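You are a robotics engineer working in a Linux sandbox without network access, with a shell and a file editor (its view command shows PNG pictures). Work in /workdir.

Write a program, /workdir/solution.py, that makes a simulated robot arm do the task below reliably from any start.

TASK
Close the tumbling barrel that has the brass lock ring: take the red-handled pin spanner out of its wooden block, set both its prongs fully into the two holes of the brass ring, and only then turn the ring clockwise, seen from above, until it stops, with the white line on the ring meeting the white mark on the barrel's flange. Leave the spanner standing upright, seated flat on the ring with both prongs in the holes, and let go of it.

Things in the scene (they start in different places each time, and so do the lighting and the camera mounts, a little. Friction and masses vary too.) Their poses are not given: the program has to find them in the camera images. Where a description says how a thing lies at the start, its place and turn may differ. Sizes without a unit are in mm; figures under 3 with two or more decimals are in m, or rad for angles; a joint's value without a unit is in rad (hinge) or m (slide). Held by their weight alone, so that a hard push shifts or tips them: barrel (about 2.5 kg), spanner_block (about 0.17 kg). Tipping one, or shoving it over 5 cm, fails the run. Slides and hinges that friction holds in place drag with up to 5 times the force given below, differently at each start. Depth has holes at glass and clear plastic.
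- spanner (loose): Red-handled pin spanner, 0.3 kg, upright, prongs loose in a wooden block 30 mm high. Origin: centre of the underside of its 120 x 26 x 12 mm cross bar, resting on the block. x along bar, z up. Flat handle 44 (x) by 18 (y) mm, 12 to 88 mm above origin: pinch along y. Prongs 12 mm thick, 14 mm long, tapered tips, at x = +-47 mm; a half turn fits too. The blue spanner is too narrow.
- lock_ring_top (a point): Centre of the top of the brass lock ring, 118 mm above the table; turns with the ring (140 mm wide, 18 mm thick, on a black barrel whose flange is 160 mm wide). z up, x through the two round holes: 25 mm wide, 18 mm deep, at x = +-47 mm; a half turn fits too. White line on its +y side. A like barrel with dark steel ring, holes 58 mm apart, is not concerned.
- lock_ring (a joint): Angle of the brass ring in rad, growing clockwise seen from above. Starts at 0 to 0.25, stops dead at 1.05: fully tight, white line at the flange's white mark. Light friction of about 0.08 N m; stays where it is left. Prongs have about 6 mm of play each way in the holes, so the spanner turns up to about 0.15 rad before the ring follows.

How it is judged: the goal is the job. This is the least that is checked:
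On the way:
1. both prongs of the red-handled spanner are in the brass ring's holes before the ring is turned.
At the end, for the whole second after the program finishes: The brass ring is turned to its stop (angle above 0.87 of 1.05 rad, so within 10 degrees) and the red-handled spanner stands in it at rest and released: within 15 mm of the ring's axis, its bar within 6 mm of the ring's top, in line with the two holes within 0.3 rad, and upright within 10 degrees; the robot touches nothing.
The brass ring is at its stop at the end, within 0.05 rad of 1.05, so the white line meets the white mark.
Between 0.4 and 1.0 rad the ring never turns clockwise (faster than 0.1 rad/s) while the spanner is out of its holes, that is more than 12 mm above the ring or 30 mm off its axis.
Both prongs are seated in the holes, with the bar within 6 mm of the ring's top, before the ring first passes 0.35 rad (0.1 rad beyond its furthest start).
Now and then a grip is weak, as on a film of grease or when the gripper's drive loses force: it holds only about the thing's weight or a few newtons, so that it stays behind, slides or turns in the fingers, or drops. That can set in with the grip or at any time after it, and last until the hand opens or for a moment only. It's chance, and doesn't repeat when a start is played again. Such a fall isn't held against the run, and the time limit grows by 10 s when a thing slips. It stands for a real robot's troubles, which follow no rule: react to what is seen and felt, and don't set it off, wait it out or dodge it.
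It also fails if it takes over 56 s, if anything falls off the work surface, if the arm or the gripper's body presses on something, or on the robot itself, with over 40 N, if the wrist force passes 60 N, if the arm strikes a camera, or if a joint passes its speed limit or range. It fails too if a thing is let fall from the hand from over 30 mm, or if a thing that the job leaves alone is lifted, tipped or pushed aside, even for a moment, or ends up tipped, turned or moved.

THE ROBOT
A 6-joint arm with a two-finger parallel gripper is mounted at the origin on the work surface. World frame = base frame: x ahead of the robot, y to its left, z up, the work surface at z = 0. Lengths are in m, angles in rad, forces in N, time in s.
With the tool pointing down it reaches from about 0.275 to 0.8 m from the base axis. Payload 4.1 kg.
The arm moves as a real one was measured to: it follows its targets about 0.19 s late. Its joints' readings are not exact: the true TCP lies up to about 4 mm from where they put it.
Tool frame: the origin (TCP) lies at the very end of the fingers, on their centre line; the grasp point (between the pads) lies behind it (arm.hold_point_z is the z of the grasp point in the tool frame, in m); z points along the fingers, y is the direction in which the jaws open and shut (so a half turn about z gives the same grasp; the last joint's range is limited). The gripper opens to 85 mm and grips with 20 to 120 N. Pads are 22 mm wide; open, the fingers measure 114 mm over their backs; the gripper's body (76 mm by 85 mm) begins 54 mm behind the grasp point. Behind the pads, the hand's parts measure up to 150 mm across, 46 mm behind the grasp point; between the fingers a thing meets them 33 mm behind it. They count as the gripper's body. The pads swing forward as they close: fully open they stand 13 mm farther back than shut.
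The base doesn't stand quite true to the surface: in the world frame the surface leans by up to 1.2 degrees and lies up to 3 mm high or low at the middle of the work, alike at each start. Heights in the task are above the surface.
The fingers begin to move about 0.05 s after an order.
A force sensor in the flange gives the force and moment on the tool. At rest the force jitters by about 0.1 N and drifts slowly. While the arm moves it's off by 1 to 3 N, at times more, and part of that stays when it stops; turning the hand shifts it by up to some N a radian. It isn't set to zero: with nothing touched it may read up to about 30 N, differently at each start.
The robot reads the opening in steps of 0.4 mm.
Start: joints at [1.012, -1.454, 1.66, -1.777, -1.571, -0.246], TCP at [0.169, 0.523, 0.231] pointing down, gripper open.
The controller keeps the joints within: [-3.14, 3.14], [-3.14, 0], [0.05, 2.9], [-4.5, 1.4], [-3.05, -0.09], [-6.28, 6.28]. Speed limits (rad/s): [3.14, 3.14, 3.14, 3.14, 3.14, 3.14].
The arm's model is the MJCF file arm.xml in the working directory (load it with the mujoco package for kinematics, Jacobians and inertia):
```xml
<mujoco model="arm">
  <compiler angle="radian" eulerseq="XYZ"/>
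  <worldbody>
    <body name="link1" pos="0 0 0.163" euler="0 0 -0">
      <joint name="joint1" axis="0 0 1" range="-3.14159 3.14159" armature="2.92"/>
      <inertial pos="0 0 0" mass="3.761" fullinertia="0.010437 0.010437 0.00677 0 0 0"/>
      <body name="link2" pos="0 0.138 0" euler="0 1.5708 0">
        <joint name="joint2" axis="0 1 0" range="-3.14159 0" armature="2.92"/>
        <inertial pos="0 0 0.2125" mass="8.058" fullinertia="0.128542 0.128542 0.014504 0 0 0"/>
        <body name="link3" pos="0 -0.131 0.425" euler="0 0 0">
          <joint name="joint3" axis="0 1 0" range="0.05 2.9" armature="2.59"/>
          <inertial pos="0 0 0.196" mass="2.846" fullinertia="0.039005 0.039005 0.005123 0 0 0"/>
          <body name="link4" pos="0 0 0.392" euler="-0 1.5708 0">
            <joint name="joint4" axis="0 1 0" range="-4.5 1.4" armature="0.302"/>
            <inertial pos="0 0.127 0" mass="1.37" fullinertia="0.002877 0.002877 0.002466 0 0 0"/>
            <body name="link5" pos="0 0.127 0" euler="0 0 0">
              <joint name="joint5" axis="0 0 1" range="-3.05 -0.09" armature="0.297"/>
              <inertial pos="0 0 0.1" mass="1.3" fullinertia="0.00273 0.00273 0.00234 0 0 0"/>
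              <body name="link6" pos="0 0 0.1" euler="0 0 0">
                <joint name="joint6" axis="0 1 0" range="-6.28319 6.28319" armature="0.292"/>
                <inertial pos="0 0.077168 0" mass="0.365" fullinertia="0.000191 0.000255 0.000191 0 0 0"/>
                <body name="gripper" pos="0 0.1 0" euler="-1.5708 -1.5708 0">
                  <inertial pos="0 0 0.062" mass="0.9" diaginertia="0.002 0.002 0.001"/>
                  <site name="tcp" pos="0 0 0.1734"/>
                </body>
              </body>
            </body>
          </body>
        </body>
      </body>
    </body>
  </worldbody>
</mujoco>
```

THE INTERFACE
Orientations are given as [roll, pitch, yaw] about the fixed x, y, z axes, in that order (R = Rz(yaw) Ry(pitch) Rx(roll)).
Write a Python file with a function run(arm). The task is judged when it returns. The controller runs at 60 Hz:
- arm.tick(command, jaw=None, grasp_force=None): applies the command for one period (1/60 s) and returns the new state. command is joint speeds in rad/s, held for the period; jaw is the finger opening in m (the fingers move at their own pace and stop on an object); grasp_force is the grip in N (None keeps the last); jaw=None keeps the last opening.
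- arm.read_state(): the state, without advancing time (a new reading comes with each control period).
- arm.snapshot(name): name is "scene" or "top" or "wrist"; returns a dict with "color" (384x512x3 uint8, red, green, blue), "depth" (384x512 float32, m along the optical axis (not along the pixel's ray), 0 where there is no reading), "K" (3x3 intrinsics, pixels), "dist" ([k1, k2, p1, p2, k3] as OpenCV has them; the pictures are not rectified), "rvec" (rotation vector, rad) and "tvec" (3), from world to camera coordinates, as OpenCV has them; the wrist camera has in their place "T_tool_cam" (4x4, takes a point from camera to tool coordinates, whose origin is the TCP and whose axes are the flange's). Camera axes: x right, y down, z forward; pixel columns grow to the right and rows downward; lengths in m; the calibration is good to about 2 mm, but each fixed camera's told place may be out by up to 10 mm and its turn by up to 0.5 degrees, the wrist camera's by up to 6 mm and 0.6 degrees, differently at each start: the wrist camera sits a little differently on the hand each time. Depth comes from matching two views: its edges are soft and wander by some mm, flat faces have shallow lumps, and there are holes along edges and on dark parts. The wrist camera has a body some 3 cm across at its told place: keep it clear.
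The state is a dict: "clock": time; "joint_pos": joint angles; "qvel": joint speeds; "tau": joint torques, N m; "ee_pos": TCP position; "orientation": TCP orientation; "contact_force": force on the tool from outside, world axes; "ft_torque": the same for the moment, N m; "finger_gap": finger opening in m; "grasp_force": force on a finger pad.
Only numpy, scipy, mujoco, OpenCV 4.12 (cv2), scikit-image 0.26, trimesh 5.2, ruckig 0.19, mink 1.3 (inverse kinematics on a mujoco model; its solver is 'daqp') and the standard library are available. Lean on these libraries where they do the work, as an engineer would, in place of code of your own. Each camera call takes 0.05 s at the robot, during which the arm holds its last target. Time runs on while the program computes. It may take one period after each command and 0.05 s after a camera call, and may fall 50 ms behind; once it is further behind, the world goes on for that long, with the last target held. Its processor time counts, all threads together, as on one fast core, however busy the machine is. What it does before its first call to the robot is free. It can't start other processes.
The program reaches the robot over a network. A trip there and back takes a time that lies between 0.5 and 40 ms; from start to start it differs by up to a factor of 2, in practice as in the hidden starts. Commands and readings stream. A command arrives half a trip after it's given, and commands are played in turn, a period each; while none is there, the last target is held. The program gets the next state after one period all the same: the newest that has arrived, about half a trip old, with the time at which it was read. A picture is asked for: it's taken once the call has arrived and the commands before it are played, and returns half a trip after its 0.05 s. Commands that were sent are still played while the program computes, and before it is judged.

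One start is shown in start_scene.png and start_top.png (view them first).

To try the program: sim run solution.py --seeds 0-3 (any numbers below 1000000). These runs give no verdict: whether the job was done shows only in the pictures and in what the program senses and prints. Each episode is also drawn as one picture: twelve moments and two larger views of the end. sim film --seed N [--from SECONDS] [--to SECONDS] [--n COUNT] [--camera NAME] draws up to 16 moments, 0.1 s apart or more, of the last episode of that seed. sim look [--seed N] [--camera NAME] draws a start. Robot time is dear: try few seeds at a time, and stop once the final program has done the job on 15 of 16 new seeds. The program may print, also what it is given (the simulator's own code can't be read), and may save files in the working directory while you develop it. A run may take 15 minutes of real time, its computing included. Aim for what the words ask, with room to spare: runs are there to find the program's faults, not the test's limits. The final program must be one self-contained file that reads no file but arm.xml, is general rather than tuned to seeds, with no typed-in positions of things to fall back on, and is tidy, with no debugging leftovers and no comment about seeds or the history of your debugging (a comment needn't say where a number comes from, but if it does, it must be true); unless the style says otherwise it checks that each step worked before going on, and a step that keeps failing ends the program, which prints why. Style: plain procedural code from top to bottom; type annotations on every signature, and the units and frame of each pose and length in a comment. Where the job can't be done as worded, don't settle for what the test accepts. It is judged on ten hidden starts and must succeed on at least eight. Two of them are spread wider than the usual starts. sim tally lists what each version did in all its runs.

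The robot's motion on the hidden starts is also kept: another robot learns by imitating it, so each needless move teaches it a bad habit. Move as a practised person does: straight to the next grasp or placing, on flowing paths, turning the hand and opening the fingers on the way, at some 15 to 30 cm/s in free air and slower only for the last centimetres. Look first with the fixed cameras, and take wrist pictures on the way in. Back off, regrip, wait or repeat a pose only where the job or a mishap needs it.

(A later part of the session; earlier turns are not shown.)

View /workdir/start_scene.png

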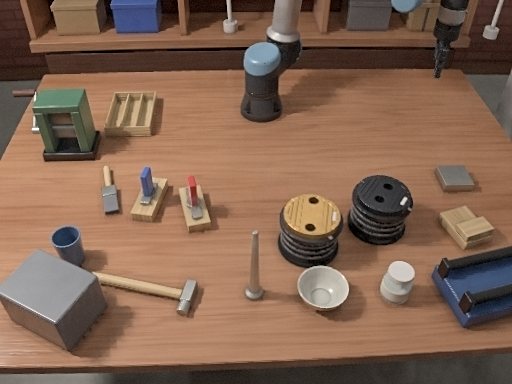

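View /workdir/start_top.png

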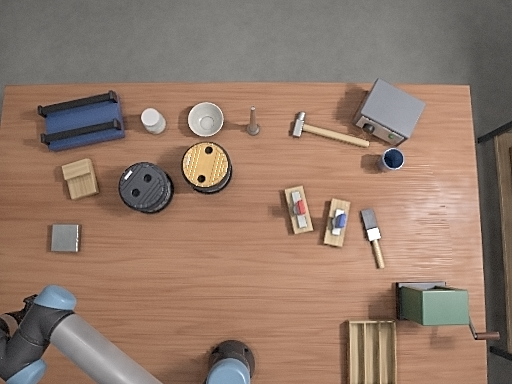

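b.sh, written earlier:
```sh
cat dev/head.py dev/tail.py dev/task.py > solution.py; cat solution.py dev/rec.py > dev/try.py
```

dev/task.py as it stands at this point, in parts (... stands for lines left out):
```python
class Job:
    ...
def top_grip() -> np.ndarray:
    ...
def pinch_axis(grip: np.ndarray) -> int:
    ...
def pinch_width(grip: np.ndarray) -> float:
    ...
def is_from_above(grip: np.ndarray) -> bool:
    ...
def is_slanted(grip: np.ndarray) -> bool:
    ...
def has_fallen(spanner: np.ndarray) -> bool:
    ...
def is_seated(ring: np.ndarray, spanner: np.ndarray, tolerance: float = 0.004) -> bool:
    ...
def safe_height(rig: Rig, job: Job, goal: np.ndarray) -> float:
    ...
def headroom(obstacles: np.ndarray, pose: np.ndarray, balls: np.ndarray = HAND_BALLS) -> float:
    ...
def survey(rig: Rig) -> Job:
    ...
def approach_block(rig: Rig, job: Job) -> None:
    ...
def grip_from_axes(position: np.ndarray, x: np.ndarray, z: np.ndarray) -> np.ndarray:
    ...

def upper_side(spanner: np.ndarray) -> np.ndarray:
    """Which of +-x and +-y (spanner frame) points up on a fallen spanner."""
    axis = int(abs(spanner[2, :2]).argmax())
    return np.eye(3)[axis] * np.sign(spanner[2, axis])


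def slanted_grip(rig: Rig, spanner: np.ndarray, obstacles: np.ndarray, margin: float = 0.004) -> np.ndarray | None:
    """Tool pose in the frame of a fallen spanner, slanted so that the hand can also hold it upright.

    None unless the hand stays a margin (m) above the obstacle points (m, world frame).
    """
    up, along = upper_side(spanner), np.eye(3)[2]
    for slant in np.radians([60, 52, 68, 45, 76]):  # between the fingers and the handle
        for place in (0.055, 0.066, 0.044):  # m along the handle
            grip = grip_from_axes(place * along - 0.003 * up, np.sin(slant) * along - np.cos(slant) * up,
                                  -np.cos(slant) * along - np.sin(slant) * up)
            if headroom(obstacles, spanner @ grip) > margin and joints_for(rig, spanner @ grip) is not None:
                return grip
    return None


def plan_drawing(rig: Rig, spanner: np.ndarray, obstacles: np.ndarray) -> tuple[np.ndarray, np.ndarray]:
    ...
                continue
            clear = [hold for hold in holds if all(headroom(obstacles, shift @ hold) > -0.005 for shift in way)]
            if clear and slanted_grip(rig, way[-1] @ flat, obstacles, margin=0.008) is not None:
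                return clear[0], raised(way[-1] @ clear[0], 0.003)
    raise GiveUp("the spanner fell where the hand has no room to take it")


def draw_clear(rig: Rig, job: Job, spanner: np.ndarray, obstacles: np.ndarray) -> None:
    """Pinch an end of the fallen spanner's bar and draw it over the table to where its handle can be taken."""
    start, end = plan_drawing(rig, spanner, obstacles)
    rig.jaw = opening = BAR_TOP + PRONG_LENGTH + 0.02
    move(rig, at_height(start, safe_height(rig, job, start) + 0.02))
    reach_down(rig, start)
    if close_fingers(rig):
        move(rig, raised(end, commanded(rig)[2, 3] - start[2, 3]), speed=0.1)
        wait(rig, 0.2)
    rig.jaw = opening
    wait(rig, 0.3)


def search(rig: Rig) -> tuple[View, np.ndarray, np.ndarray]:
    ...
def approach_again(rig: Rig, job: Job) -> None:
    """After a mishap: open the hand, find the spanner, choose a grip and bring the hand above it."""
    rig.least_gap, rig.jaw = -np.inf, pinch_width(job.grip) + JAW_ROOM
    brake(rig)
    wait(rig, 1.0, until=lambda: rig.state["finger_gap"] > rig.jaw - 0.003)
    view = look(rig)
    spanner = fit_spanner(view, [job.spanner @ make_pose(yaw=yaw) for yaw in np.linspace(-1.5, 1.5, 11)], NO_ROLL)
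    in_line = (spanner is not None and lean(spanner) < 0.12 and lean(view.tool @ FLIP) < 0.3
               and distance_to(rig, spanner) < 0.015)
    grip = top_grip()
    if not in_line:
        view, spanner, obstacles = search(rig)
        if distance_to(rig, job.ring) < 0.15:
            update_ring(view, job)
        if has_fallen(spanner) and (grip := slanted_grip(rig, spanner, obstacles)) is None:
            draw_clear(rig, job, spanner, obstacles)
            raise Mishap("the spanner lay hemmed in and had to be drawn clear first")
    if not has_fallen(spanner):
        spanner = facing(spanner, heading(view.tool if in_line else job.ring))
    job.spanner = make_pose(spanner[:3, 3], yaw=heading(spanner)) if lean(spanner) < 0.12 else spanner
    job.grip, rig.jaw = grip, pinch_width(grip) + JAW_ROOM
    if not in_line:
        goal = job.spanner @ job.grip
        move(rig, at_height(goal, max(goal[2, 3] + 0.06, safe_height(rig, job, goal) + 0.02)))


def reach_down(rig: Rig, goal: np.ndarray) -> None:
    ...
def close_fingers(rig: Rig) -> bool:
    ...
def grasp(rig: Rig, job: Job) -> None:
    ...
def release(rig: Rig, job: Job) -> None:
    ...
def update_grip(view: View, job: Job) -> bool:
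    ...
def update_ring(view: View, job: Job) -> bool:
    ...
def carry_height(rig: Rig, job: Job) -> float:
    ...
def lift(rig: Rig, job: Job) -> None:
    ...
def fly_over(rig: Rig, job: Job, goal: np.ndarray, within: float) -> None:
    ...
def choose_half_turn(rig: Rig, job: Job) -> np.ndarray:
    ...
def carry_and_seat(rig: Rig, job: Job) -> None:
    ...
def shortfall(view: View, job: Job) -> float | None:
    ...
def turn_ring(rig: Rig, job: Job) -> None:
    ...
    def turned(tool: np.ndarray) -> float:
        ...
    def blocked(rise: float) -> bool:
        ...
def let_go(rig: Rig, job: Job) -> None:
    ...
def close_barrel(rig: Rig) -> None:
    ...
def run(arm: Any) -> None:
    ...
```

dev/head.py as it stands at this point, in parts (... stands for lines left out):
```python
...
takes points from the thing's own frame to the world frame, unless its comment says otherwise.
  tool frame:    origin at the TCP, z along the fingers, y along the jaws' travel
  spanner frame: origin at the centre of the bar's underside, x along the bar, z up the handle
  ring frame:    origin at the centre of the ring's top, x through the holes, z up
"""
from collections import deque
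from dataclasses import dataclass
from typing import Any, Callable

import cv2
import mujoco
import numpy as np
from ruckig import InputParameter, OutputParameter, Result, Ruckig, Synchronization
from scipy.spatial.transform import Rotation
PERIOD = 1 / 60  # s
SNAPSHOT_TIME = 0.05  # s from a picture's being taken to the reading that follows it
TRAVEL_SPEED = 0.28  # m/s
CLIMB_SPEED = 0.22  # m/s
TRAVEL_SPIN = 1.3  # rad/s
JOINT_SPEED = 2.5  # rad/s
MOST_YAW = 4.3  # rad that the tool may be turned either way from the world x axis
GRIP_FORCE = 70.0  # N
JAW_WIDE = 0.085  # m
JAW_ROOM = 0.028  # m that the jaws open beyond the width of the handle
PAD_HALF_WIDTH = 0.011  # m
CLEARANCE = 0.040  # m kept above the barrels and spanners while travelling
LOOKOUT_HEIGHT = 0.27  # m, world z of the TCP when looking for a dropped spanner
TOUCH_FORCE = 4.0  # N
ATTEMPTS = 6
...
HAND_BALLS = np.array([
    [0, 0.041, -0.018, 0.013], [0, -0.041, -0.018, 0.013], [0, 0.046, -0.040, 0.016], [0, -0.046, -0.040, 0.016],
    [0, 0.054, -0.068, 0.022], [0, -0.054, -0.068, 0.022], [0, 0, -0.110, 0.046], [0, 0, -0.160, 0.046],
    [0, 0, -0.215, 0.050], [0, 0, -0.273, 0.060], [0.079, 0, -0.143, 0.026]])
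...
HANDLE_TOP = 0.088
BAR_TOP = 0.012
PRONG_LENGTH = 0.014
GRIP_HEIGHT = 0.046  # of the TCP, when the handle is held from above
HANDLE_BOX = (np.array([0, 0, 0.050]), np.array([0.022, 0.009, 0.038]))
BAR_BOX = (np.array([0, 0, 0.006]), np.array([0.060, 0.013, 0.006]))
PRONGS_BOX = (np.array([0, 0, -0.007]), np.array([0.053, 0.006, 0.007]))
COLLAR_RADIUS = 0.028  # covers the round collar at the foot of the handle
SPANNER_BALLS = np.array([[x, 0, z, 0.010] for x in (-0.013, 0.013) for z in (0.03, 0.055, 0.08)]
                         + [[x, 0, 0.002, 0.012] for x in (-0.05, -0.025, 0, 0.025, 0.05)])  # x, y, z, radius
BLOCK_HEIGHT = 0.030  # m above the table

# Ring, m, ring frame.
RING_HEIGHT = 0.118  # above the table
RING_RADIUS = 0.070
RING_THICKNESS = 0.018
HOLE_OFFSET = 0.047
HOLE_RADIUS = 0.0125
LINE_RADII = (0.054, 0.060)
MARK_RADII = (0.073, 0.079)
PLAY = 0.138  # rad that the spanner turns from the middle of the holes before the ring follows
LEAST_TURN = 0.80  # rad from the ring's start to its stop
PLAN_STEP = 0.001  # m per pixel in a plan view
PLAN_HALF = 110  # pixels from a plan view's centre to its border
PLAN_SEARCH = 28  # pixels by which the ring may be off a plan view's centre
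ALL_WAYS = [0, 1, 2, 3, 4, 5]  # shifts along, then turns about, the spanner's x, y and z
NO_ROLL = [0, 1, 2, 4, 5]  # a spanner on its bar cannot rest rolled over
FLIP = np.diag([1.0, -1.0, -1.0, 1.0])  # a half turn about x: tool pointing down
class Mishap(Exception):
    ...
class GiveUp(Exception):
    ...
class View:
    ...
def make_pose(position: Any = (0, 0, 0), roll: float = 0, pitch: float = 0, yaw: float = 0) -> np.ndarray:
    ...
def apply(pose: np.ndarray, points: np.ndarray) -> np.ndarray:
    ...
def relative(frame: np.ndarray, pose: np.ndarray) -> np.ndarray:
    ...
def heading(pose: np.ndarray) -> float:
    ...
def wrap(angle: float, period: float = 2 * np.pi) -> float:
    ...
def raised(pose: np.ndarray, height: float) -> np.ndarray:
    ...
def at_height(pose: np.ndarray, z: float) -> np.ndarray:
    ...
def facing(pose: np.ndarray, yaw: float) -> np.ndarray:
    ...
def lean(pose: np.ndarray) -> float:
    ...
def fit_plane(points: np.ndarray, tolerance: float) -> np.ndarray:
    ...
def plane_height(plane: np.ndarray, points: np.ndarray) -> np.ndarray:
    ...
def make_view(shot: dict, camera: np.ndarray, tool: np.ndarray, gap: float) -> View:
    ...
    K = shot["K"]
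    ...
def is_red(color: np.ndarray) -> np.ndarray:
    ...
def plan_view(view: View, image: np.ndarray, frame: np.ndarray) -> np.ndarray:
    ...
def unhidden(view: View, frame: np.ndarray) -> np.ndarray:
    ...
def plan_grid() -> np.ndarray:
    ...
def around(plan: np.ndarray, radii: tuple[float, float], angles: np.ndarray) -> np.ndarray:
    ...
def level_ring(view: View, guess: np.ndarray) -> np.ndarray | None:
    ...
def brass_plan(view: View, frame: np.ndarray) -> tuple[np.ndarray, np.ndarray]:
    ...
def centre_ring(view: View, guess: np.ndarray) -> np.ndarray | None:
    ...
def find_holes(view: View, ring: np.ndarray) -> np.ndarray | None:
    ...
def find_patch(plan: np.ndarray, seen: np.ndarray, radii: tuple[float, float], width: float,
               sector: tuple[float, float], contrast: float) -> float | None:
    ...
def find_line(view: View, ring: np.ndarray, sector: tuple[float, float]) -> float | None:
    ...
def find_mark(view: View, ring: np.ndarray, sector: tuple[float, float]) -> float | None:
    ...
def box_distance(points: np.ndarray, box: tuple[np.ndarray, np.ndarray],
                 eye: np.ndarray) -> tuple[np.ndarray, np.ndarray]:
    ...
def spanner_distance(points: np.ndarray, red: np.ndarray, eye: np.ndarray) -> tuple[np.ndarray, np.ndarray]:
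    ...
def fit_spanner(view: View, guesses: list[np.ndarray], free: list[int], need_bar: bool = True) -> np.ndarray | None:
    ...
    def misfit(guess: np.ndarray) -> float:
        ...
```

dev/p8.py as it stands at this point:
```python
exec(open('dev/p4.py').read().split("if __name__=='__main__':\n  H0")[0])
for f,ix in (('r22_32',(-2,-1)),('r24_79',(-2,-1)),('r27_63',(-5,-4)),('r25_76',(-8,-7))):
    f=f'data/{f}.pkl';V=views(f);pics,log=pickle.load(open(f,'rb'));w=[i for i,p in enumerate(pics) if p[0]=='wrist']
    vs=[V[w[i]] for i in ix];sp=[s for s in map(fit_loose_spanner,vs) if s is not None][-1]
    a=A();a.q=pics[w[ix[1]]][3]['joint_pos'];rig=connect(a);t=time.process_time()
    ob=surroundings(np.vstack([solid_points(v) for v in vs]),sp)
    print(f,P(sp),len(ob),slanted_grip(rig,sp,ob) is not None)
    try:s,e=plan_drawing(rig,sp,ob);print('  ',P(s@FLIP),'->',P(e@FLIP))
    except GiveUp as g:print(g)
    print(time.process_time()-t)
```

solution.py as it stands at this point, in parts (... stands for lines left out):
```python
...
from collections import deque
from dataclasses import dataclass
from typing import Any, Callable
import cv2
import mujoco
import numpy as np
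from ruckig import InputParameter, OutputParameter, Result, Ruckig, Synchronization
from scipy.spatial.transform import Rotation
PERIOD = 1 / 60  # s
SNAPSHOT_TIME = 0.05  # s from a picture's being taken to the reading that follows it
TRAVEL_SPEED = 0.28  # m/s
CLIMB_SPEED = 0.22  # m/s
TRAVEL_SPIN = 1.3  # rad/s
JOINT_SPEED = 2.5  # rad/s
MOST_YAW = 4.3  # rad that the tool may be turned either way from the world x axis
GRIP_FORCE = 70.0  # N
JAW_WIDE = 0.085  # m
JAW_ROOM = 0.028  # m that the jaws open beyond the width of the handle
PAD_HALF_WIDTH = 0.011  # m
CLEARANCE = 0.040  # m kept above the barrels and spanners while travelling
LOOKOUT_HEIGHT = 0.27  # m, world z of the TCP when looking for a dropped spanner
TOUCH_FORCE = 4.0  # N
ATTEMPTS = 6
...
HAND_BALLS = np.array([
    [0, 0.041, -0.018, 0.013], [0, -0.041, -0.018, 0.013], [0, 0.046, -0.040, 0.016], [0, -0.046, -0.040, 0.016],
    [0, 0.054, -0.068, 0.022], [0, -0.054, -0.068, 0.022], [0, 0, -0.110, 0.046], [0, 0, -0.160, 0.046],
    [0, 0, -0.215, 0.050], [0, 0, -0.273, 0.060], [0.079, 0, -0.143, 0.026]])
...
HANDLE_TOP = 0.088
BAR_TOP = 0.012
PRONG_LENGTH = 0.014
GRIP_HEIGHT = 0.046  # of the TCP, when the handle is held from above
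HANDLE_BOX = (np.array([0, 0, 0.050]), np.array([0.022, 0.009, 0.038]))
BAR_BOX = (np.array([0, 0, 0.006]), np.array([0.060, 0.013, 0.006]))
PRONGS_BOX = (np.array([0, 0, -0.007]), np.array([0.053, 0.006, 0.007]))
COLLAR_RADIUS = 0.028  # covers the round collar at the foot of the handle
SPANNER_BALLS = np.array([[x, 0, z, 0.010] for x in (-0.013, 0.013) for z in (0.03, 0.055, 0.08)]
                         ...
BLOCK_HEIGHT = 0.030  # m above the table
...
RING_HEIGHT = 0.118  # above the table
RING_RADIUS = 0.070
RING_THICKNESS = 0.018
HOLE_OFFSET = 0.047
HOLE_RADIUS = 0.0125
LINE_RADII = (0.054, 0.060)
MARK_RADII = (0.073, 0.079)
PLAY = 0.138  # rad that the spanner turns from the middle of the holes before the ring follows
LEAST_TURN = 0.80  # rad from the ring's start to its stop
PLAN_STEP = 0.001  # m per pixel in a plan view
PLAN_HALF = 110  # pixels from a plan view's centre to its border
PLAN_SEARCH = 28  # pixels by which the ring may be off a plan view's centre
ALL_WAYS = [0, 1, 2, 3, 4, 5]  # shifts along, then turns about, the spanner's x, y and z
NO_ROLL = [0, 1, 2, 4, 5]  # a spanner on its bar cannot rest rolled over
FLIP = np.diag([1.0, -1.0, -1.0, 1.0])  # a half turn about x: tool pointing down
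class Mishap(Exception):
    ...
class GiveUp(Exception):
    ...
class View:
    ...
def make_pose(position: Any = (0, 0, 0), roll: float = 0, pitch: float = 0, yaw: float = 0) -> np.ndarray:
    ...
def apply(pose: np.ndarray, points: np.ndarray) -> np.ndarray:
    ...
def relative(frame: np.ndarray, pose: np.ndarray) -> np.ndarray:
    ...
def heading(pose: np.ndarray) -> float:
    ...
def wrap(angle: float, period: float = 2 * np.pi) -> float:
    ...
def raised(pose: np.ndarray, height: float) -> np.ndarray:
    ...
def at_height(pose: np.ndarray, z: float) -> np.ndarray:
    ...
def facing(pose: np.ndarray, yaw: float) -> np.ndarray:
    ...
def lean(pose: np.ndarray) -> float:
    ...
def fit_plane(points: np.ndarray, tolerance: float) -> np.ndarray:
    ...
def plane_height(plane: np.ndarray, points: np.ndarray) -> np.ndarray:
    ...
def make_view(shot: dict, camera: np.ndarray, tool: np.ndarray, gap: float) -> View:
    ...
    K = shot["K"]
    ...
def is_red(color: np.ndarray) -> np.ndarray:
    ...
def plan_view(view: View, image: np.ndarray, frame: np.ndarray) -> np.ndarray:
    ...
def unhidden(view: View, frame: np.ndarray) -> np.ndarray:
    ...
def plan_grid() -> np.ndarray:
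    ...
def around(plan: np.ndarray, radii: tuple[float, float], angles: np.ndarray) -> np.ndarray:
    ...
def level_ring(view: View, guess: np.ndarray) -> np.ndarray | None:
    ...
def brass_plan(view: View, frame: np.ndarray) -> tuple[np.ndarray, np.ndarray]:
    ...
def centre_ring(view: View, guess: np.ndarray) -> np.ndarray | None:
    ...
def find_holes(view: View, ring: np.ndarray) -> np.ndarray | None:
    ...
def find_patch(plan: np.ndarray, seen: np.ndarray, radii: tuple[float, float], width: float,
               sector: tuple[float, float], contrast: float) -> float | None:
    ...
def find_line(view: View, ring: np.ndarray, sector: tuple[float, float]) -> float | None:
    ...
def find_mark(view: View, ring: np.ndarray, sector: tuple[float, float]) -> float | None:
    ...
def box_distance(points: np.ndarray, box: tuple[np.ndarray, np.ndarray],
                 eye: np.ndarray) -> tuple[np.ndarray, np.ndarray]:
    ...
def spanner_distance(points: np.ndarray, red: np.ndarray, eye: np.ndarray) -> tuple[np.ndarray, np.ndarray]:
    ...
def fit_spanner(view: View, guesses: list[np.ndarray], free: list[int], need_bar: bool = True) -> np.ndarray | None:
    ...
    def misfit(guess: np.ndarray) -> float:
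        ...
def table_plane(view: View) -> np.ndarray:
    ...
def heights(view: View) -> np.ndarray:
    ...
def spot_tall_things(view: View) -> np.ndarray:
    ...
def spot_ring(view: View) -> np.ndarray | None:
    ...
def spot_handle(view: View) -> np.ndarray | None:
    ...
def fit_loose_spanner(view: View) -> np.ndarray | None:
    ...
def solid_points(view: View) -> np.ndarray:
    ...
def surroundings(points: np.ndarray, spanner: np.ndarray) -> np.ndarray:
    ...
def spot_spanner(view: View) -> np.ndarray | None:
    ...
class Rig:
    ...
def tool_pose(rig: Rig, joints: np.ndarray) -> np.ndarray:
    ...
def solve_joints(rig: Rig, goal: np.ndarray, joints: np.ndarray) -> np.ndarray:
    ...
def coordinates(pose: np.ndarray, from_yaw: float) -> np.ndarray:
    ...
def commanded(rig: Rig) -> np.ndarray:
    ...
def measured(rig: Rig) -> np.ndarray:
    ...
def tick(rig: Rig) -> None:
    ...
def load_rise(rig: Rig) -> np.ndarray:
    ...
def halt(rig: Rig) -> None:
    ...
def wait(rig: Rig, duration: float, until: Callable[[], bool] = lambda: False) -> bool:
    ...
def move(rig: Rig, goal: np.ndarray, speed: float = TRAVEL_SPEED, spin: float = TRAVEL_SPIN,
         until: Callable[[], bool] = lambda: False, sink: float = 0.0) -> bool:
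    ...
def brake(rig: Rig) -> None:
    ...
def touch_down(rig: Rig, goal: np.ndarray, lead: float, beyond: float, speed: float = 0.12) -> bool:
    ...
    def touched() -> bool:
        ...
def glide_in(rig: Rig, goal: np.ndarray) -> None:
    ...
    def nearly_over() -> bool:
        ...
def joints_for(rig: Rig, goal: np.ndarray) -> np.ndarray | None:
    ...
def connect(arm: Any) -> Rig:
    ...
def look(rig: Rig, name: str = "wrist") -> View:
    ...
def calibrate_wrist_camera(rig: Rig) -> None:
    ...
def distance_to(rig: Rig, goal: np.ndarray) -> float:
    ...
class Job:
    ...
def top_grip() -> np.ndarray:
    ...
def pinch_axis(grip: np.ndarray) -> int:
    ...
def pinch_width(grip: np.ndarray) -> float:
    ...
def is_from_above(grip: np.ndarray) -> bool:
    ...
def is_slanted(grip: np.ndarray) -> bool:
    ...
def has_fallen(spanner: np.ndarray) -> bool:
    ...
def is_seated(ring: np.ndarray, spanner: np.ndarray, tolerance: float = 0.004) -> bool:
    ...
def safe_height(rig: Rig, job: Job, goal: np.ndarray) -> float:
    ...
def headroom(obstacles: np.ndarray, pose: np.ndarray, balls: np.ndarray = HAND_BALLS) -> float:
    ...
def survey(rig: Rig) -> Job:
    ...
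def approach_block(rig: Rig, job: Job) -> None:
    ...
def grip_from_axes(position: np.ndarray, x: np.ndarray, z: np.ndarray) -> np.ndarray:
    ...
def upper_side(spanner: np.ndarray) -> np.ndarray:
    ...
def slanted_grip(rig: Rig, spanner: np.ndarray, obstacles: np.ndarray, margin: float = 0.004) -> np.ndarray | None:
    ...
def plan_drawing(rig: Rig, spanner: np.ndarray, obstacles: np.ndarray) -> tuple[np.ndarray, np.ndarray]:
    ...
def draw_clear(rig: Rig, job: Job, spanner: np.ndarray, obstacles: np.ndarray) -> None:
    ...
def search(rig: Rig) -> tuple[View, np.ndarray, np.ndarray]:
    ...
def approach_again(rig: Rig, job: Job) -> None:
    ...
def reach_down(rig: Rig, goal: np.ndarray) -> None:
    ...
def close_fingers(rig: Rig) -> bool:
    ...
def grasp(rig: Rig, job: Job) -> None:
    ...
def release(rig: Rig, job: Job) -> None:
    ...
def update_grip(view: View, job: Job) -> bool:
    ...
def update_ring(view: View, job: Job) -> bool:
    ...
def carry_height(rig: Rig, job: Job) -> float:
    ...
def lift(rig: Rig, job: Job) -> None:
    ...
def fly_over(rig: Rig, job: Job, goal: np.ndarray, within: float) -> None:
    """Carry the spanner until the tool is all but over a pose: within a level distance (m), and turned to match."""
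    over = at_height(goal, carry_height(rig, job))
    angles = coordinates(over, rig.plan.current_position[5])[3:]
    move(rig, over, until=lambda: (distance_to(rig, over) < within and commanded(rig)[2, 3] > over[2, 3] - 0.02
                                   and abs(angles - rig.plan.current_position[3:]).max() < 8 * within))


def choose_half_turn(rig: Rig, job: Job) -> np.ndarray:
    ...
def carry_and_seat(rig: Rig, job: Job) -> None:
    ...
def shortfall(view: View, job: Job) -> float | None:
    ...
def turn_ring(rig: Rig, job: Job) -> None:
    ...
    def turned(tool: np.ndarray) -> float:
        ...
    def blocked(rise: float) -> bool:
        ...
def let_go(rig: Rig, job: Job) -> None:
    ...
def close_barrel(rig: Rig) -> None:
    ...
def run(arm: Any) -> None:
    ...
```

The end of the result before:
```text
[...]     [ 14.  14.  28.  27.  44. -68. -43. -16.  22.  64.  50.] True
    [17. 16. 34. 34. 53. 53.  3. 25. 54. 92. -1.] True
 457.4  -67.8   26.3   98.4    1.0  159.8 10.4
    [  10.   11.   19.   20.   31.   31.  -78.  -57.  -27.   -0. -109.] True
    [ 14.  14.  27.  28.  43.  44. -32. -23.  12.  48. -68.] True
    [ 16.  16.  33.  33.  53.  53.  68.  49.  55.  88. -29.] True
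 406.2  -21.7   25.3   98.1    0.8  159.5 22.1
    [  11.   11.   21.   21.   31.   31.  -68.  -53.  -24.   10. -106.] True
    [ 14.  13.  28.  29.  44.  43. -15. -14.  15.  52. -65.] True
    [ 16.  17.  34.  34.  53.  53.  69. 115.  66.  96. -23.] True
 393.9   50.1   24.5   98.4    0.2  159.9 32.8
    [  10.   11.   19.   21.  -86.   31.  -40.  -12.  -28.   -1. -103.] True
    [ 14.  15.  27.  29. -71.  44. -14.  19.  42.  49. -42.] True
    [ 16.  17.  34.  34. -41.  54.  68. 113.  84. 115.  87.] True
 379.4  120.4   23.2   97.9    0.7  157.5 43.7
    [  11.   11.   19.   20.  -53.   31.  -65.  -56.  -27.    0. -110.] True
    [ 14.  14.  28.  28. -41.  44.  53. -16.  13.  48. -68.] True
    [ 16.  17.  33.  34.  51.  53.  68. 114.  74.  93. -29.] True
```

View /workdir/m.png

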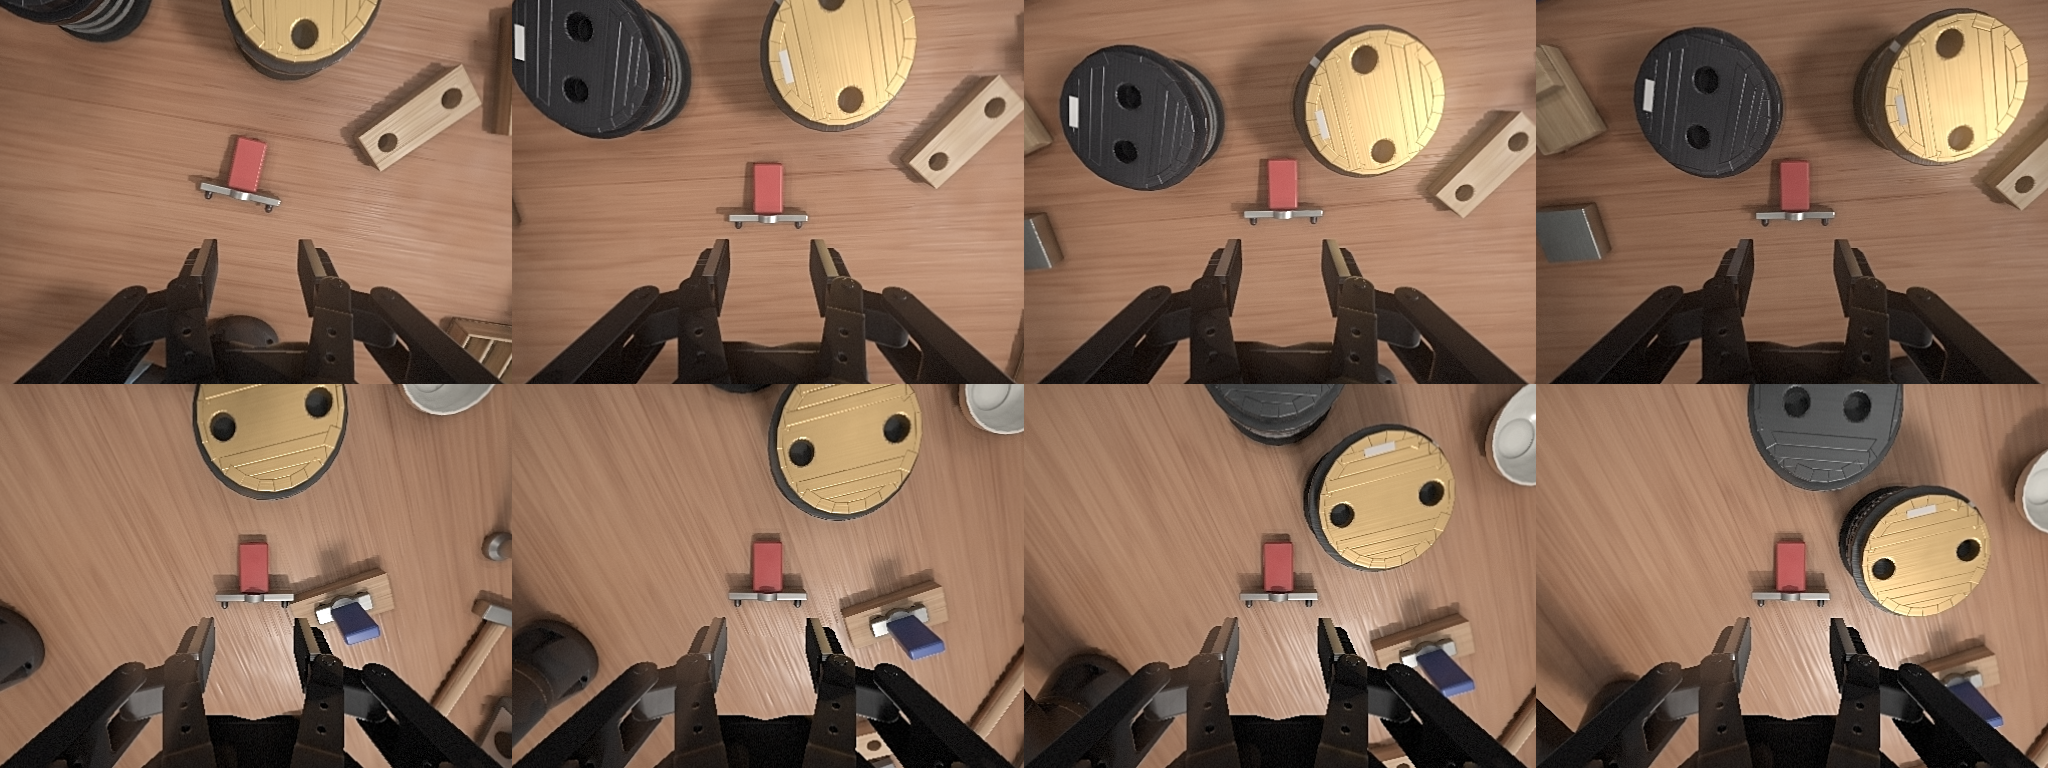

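```bash
cd /workdir; python - <<'E'
def sub(f,a,b):
    s=open(f).read(); assert a in s,a; open(f,'w').write(s.replace(a,b))
def cut(f,a,b,new):
    s=open(f).read(); i=s.index(a); j=s.index(b,i); open(f,'w').write(s[:i]+new+s[j:])
H,T,K='dev/head.py','dev/tail.py','dev/task.py'
cut(K,'def slanted_grip','def draw_clear','''def slanted_grip(up: np.ndarray, slant: float, place: float) -> np.ndarray:
    """Tool pose in the frame of a fallen spanner, slanted so that the hand can also hold it upright.

    up is its upper side, slant the angle (rad) between fingers and handle, place the way (m) along the handle.
    """
    along = np.eye(3)[2]
    return grip_from_axes(place * along - 0.003 * up, np.sin(slant) * along - np.cos(slant) * up,
                          -np.cos(slant) * along - np.sin(slant) * up)


def choose_slanted_grip(rig: Rig, spanner: np.ndarray, obstacles: np.ndarray) -> np.ndarray | None:
    """A slanted grip (spanner frame) that is in reach and clear of the obstacle points (m, world frame)."""
    for slant, place in product(np.radians([60, 52, 68, 45, 76]), (0.055, 0.066, 0.044)):
        grip = slanted_grip(upper_side(spanner), slant, place)
        if headroom(obstacles, spanner @ grip) > 0.004 and joints_for(rig, spanner @ grip) is not None:
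            return grip
    return None


def plan_drawing(rig: Rig, spanner: np.ndarray, obstacles: np.ndarray) -> tuple[np.ndarray, np.ndarray]:
    """Tool poses at the start and the end of drawing a hemmed-in spanner into the open by an end of its bar."""
    obstacles = obstacles[obstacles[:, 2] > np.median(obstacles[:, 2]) + 0.012]  # without the table
    up, bar = upper_side(spanner), np.eye(3)[0]
    holds = [spanner @ grip_from_axes(end * 0.052 * bar - 0.005 * up, side * bar, -up)
             for end in (1, -1) for side in (1, -1)] if up[1] else []
    holds = [hold for hold in holds if headroom(obstacles, hold) > 0 and joints_for(rig, hold) is not None]
    holds.sort(key=lambda hold: abs(wrap(heading(hold) - heading(commanded(rig)))))
    lying = make_pose(spanner[:3, 3], roll=up[1] * LYING_ROLL, yaw=heading(spanner))
    next_grasp = lying @ slanted_grip(up, np.radians(60), 0.055)

    def drawn(hold: np.ndarray, length: float, angle: float, turn: float) -> np.ndarray:
        """World frame motion by a length (m) towards an angle (rad), with a turn (rad) about the hold."""
        shift = length * np.array([np.cos(angle), np.sin(angle), 0])
        return make_pose(hold[:3, 3] + shift, yaw=turn) @ make_pose(-hold[:3, 3])

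    for length, turn, hold, angle in product((0.06, 0.12), (0, 0.7, -0.7, 1.4, -1.4), holds, np.arange(12) * np.pi / 6):
        whole = drawn(hold, length, angle, turn)
        if not (0.35 < np.hypot(*(whole @ spanner)[:2, 3]) < 0.72
                and headroom(obstacles, whole @ next_grasp, HAND_BALLS + [0, 0, 0, 0.02]) > 0):
            continue
        way = (drawn(hold, share * length, angle, share * turn) for share in np.linspace(0.2, 1, 7))
        if (all(headroom(obstacles, part @ spanner, SPANNER_BALLS) > -0.008 and headroom(obstacles, part @ hold) > 0
                for part in way) and all(joints_for(rig, whole @ pose) is not None for pose in (hold, next_grasp))):
            return hold, raised(whole @ hold, 0.003)
    raise GiveUp("the spanner fell where the hand has no room to take it")


''')
sub(K,'(grip := slanted_grip(','(grip := choose_slanted_grip(')
sub(K,'start[2, 3]), speed=0.1)','start[2, 3]), speed=0.1, spin=0.9)')
sub(H,'from typing','from itertools import product\nfrom typing')
sub(H,'SPANNER_BALLS =','LYING_ROLL = 1.71  # rad: lying flat, it rests on that collar and the end of the handle\nSPANNER_BALLS =')
E
sh dev/b.sh; cat > dev/p8.py <<'E'
exec(open('dev/p4.py').read().split("if __name__=='__main__':\n  H0")[0])
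for f in ('r22_32','r24_79','r27_63','r31_66','r32_65','r39_59','r40_60'):
  f=f'data/{f}.pkl';V=views(f);pics,log=pickle.load(open(f,'rb'));pts=[];k=0
  for v,p in zip(V,pics):
    if p[0]!='wrist' or v.tool[2,3]<.26 or v.gap<.04:continue
    sp=fit_loose_spanner(v);pts.append(solid_points(v))
    if sp is None or not has_fallen(sp) or (len(pts)<2 and abs(wrap(np.arctan2(sp[1,2],sp[0,2])-heading(v.tool)))>.5):continue
    a=A();a.q=p[3]['joint_pos'];rig=connect(a);t=time.process_time();ob=surroundings(np.vstack(pts),sp);pts=[]
    print(f,P(sp),choose_slanted_grip(rig,sp,ob) is not None,end='')
    try:s,e=plan_drawing(rig,sp,ob);print('  ',P(s@FLIP),'->',P(e@FLIP),end='')
    except GiveUp as g:print(g,end='')
    print(' %.2f'%(time.process_time()-t))
E
OPENBLAS_NUM_THREADS=1 python dev/p8.py; cat dev/try.py dev/inj_drop.py > dev/try_drop.py; sim run dev/try_drop.py --seeds 16,19,20 | grep -v drawn,
```

```text
data/r22_32.pkl  562.9 -142.4   21.0   66.6   -6.3 -156.6 True    514.2 -161.4   22.1   23.4    6.3   23.4 ->  574.2 -161.4   25.1   23.4    6.3  -16.7 0.44
data/r24_79.pkl  500.7   61.0   22.4   91.1   -5.7  168.0 False    550.8   50.2   12.2    1.1   -5.7  168.0 ->  580.8   -1.8   15.2    1.1   -5.7 -111.8 0.35
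data/r27_63.pkl  506.3 -202.3   20.1   66.5    5.8  162.0 True    556.5 -216.6   20.8  -23.5    5.8  162.0 ->  504.6 -246.6   23.8  -23.5    5.8 -157.9 0.22
data/r27_63.pkl  507.2 -202.2   20.1   66.2    5.1  162.8 True    557.7 -215.8   20.2  -23.8    5.1  162.8 ->  505.7 -245.8   23.2  -23.8    5.1 -157.1 0.20
data/r31_66.pkl  506.2   29.9   24.0   98.3    1.0  171.9 False    557.7   21.8   20.0    8.3    1.0  171.9 ->  587.7  -30.2   23.0    8.3    1.0  171.9 0.12
data/r31_66.pkl  574.0   34.8   24.5   98.7    1.0  166.3 True    523.4   46.4   18.6    8.7    1.0  166.3 ->  493.4   -5.6   21.6    8.7    1.0  166.3 0.11
data/r32_65.pkl  608.4 -109.7   24.7   98.8    0.4 -175.8 False    660.3 -106.7   20.1   -8.8   -0.4    4.2 ->  660.3 -166.7   23.1   -8.8   -0.4   84.4 0.20
data/r32_65.pkl  678.2 -108.6   24.7   98.8    0.6 -176.5 True    730.2 -106.2   20.3    8.8    0.6 -176.5 ->  678.2 -136.2   23.3    8.8    0.6  -96.2 0.26
data/r39_59.pkl  457.4  -67.8   26.3   98.4    1.0  159.8 False    408.5  -50.6   20.5   -8.4   -1.0  -20.2 ->  378.5 -102.6   23.5   -8.4   -1.0   19.9 0.21
data/r39_59.pkl  406.2  -21.7   25.3   98.1    0.8  159.5 False    454.7  -40.5   21.1   -8.1   -0.8  -20.5 ->  402.8  -10.5   24.1   -8.1   -0.8  -20.5 0.18
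data/r39_59.pkl  393.9   50.1   24.5   98.4    0.2  159.9 False    442.5   31.5   19.8   -8.4   -0.2  -20.1 ->  412.5  -20.4   22.8   -8.4   -0.2  -20.1 0.15
data/r39_59.pkl  379.4  120.4   23.2   97.9    0.7  157.5 False    331.1  139.6   17.6    7.9    0.7  157.5 ->  301.1  191.6   20.6    7.9    0.7 -162.4 0.17
data/r39_59.pkl  347.4  181.9   22.1   97.9    0.6  156.6 False    299.4  201.9   16.6   -7.9   -0.6  -23.4 ->  247.5  231.9   19.6   -7.9   -0.6  -23.4 0.13
data/r40_60.pkl  316.2   43.5   23.3   97.4    1.0   87.8 False    317.6   95.4   17.4    7.4    1.0   87.8 ->  317.6  155.4   20.4    7.4    1.0  168.0 0.16
data/r40_60.pkl  350.2  100.4   22.6   97.5    1.2   87.1 False    352.2  152.2   16.6   -7.5   -1.2  -92.9 ->  352.2  212.2   19.6   -7.5   -1.2  -92.9 0.14
data/r40_60.pkl  414.5  124.1   22.3   97.0    1.1   86.5 False    417.0  175.9   16.4   -7.0   -1.1  -93.5 ->  365.1  205.9   19.4   -7.0   -1.1  -93.5 0.13
data/r40_60.pkl  402.5  194.3   21.7   97.4    1.2   85.9 False    405.6  246.1   15.6   -7.4   -1.2  -94.1 ->  353.6  216.1   18.6   -7.4   -1.2  -94.1 0.13
data/r40_60.pkl  338.6  217.1   20.7   97.1    1.1   87.0 True    340.7  268.9   14.7    7.1    1.1   87.0 ->  340.7  208.9   17.7    7.1    1.1   87.0 0.14
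seed 16: ran (40.46 s, 0.39 s of it while the program computed)
  peaks (forces smoothed over 0.04 s; joint_speed as a share of its limit): {'wrist_N': 12.42, 'joint_speed': 0.45}
  printed:
    inject 6.2667 [ 0.53107271 -0.04386529  0.21809095]
    At 6.6 s the spanner slipped out of the fingers.
      loose None
      loose 316.2 43.5 23.3 97.4 1.0 87.8
    At 16.3 s the spanner lay hemmed in and had to be drawn clear first.
      loose 369.4 148.6 22.6 98.0 0.6 167.9
      seat True 0.1 0.4 -0.8 -0.3 0.0 180.0
    At 30.2 s the spanner is seated, but not held as turning needs.
      loose 571.0 20.6 121.7 -1.2 -0.5 14.5
      seat True 1.2 2.3 0.0 1.1 0.7 1.6
      short 0.005 True
      short -0.005 True
      seat True -0.1 1.9 1.2 1.1 1.0 -63.0
    Done: the ring is at its stop and the spanner stands in it.
    data/r42_62.pkl
seed 19: ran (36.71 s, 0.3 s of it while the program computed)
  peaks (forces smoothed over 0.04 s; joint_speed as a share of its limit): {'wrist_N': 15.48, 'joint_speed': 0.43}
  printed:
    inject 6.7833 [ 0.4770473  -0.19843161  0.21946397]
    At 7.1 s the spanner slipped out of the fingers.
      loose 437.3 -102.3 26.1 98.2 1.6 149.7
    At 14.6 s the spanner slipped out of the fingers.
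      loose 437.7 -102.6 26.7 98.2 1.0 145.3
      seat True 0.1 0.0 -1.8 0.0 0.0 180.0
    At 26.3 s the spanner is seated, but not held as turning needs.
      loose 555.7 149.4 119.8 -0.6 -0.7 -7.3
      seat True 2.1 4.8 -0.1 0.3 0.7 0.6
      short -0.005 True
      short 0.005 True
      seat True -0.0 0.4 -0.7 0.3 -0.9 -61.2
    Done: the ring is at its stop and the spanner stands in it.
    data/r43_63.pkl
seed 20: ran (35.73 s, 0.25 s of it while the program computed)
  peaks (forces smoothed over 0.04 s; joint_speed as a share of its limit): {'wrist_N': 12.05, 'joint_speed': 0.67}
  printed:
    inject 6.1417 [ 0.53821241 -0.02510487  0.2185387 ]
    At 6.5 s the spanner slipped out of the fingers.
      loose None
      loose 341.2 -77.6 28.7 96.6 0.1 -1.6
      grip True moved 3.5 0.0 -1.5 51.8 0.0 -59.4 -90.0
      seat True 0.0 -0.4 -3.0 0.5 -0.0 180.0
    At 23.0 s the spanner is seated, but not held as turning needs.
      loose 605.0 126.1 122.6 -1.6 -0.0 28.8
      seat True 0.7 2.8 -0.4 1.3 0.1 -0.1
      short 0.005 True
      short 0.0 True
      seat True 0.4 2.6 -0.1 1.3 0.4 -65.5
    Done: the ring is at its stop and the spanner stands in it.
    data/r41_61.pkl
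3 run
```

```bash
cd /workdir; python - <<'E'
import pickle,numpy as np,cv2
rows=[]
for f in('r35_18','r38_8'):
    pics,log=pickle.load(open(f'data/{f}.pkl','rb'));S=[l[0] for l in log];t=np.array([s['clock'] for s in S]);p=np.array([s['ee_pos'] for s in S])
    v=np.linalg.norm(p[4:]-p[:-4],axis=1)/(t[4:]-t[:-4]);im=np.full((350,1700,3),255,np.uint8)
    for y in range(40,350,100):cv2.line(im,(0,y),(1700,y),(200,200,200))
    for x in range(0,1700,120):cv2.line(im,(x,0),(x,350),(200,200,200))
    cv2.polylines(im,[np.c_[t[2:-2]*120,340-v*1000].astype(np.int32)],False,(0,0,255));cv2.polylines(im,[np.c_[t*120,340-p[:,2]*1000].astype(np.int32)],False,(255,0,0))
    for q in pics:cv2.circle(im,(int(q[2]['clock']*120),345),4,(0,150,0),-1)
    rows.append(im)
cv2.imwrite('m.png',np.vstack(rows))
E
python -m pyflakes solution.py 2>&1 | head; awk 'length>120' solution.py; for c in $(grep -oE '^[A-Z_]+ =' solution.py | tr -d ' ='); do [ $(grep -cw $c solution.py) -lt 2 ] && echo unused $c; done; for c in $(grep -oP '^def \K\w+' solution.py); do [ $(grep -cw $c solution.py) -lt 2 ] && echo unused $c; done
```

View /workdir/m.png

```text
unused run
```

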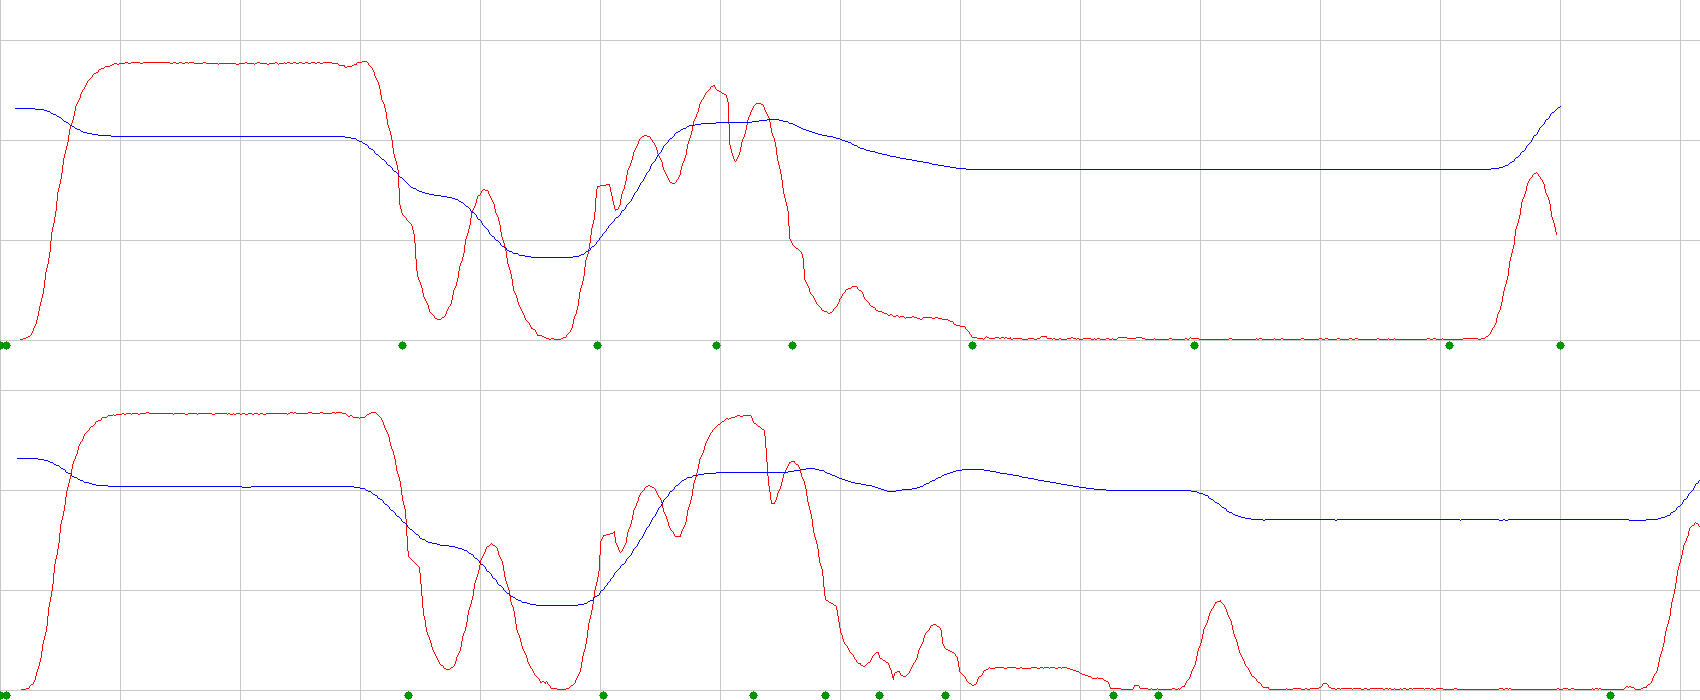

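```bash
cd /workdir; python - <<'E'
s=open('dev/task.py').read()
a='''    over = at_height(goal, carry_height(rig, job))
'''
assert a in s
s=s.replace(a,'''    needed, present = carry_height(rig, job), commanded(rig)[2, 3]
    over = at_height(goal, needed if abs(needed - present) > 0.008 else present)
''')
open('dev/task.py','w').write(s)
E
sh dev/b.sh; sim run solution.py --seeds 100-107
```

```text
seed 100: ran (14.56 s)
  peaks (forces smoothed over 0.04 s; joint_speed as a share of its limit): {'wrist_N': 9.88, 'joint_speed': 0.25}
  printed:
    Done: the ring is at its stop and the spanner stands in it.
seed 101: ran (15.13 s)
  peaks (forces smoothed over 0.04 s; joint_speed as a share of its limit): {'wrist_N': 11.22, 'joint_speed': 0.29}
  printed:
    Done: the ring is at its stop and the spanner stands in it.
seed 102: ran (16.22 s)
  peaks (forces smoothed over 0.04 s; joint_speed as a share of its limit): {'wrist_N': 7.51, 'joint_speed': 0.25}
  printed:
    Done: the ring is at its stop and the spanner stands in it.
seed 103: ran (13.77 s)
  peaks (forces smoothed over 0.04 s; joint_speed as a share of its limit): {'wrist_N': 15.84, 'joint_speed': 0.25}
  printed:
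    Done: the ring is at its stop and the spanner stands in it.
seed 104: ran (14.66 s)
  peaks (forces smoothed over 0.04 s; joint_speed as a share of its limit): {'wrist_N': 9.92, 'joint_speed': 0.25}
  printed:
    Done: the ring is at its stop and the spanner stands in it.
seed 105: ran (17.6 s)
  peaks (forces smoothed over 0.04 s; joint_speed as a share of its limit): {'wrist_N': 9.22, 'joint_speed': 0.25}
  printed:
    At 5.5 s the spanner slipped out of the fingers.
    Done: the ring is at its stop and the spanner stands in it.
seed 106: ran (49.9 s, 0.44 s of it while the program computed)
  peaks (forces smoothed over 0.04 s; joint_speed as a share of its limit): {'wrist_N': 10.34, 'joint_speed': 0.41}
  printed:
    At 13.6 s after letting go, the spanner is not seated or the line is short of the mark.
    At 20.7 s after letting go, the spanner is not seated or the line is short of the mark.
    At 27.9 s after letting go, the spanner is not seated or the line is short of the mark.
    At 34.8 s after letting go, the spanner is not seated or the line is short of the mark.
    At 41.6 s after letting go, the spanner is not seated or the line is short of the mark.
    At 48.6 s after letting go, the spanner is not seated or the line is short of the mark.
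    Stopped: 6 attempts went wrong.
seed 107: ran (14.82 s)
  peaks (forces smoothed over 0.04 s; joint_speed as a share of its limit): {'wrist_N': 11.18, 'joint_speed': 0.39}
  printed:
    Done: the ring is at its stop and the spanner stands in it.
seed 100 drawn, picture: /workdir/pics/film_60_100.png
seed 101 drawn, picture: /workdir/pics/film_60_101.png
seed 102 drawn, picture: /workdir/pics/film_60_102.png
seed 103 drawn, picture: /workdir/pics/film_60_103.png
seed 104 drawn, picture: /workdir/pics/film_60_104.png
seed 105 drawn, picture: /workdir/pics/film_60_105.png
seed 106 drawn, picture: /workdir/pics/film_60_106.png
seed 107 drawn, picture: /workdir/pics/film_60_107.png
8 run
```

View /workdir/pics/film_60_106.png

```bash
cd /workdir; cp dev/try.py dev/t1.py; echo "ATTEMPTS = 1" >> dev/t1.py; sim run dev/t1.py --seeds 106
```

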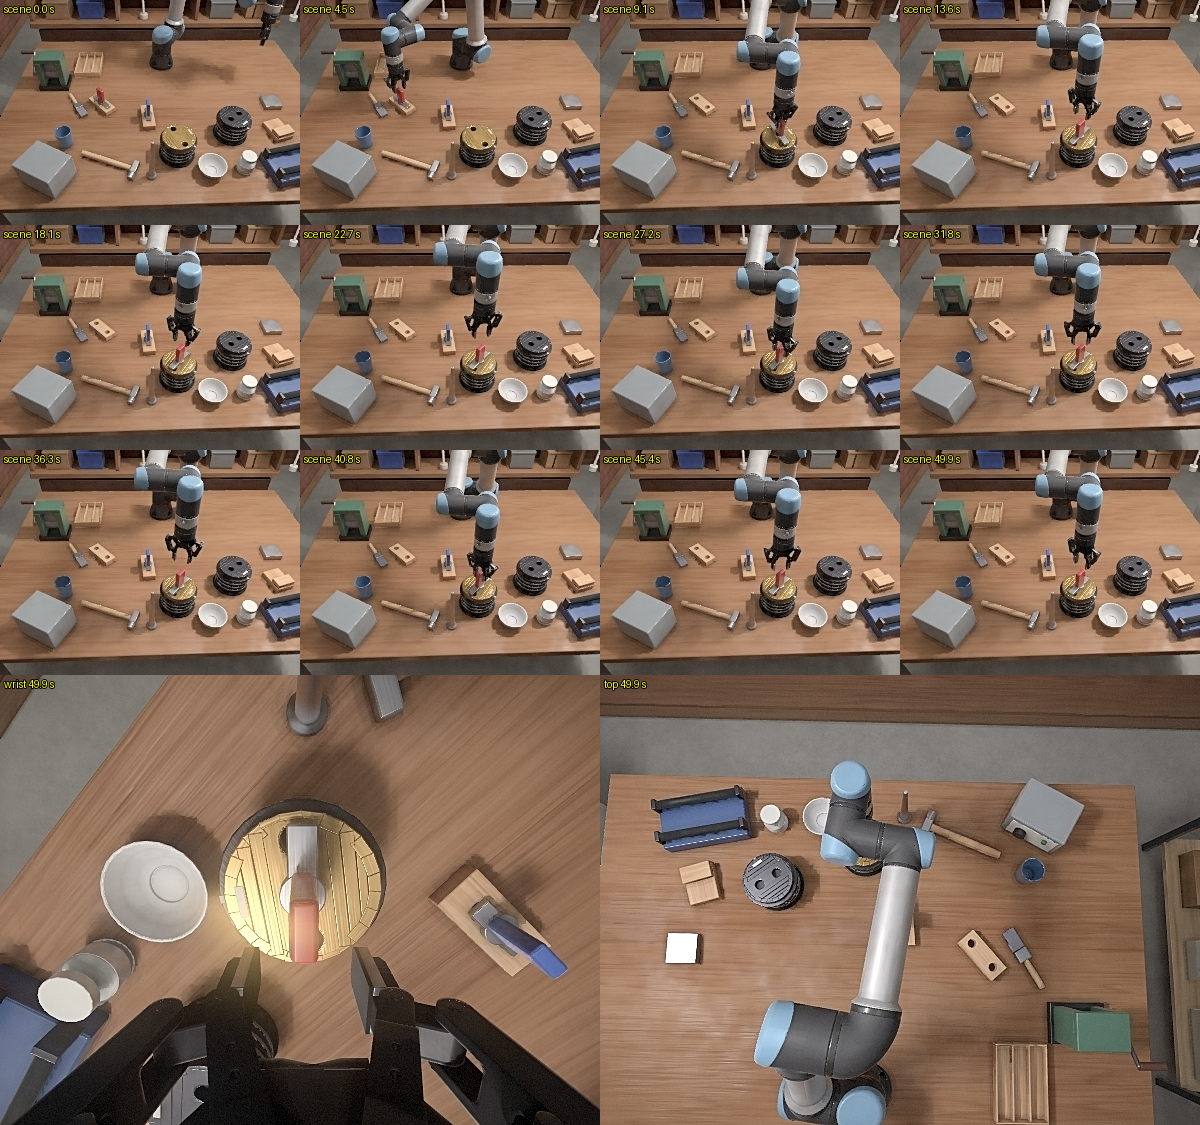

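```text
seed 106: ran (14.94 s)
  peaks (forces smoothed over 0.04 s; joint_speed as a share of its limit): {'wrist_N': 10.34, 'joint_speed': 0.32}
  printed:
      seat True -0.7 -0.5 -0.4 -0.0 -0.1 0.0
      short None True
      short None True
      short None True
    At 13.6 s after letting go, the spanner is not seated or the line is short of the mark.
    Stopped: 1 attempts went wrong.
    data/r44_93.pkl
seed 106 drawn, picture: /workdir/pics/film_61_106.png
1 run
```

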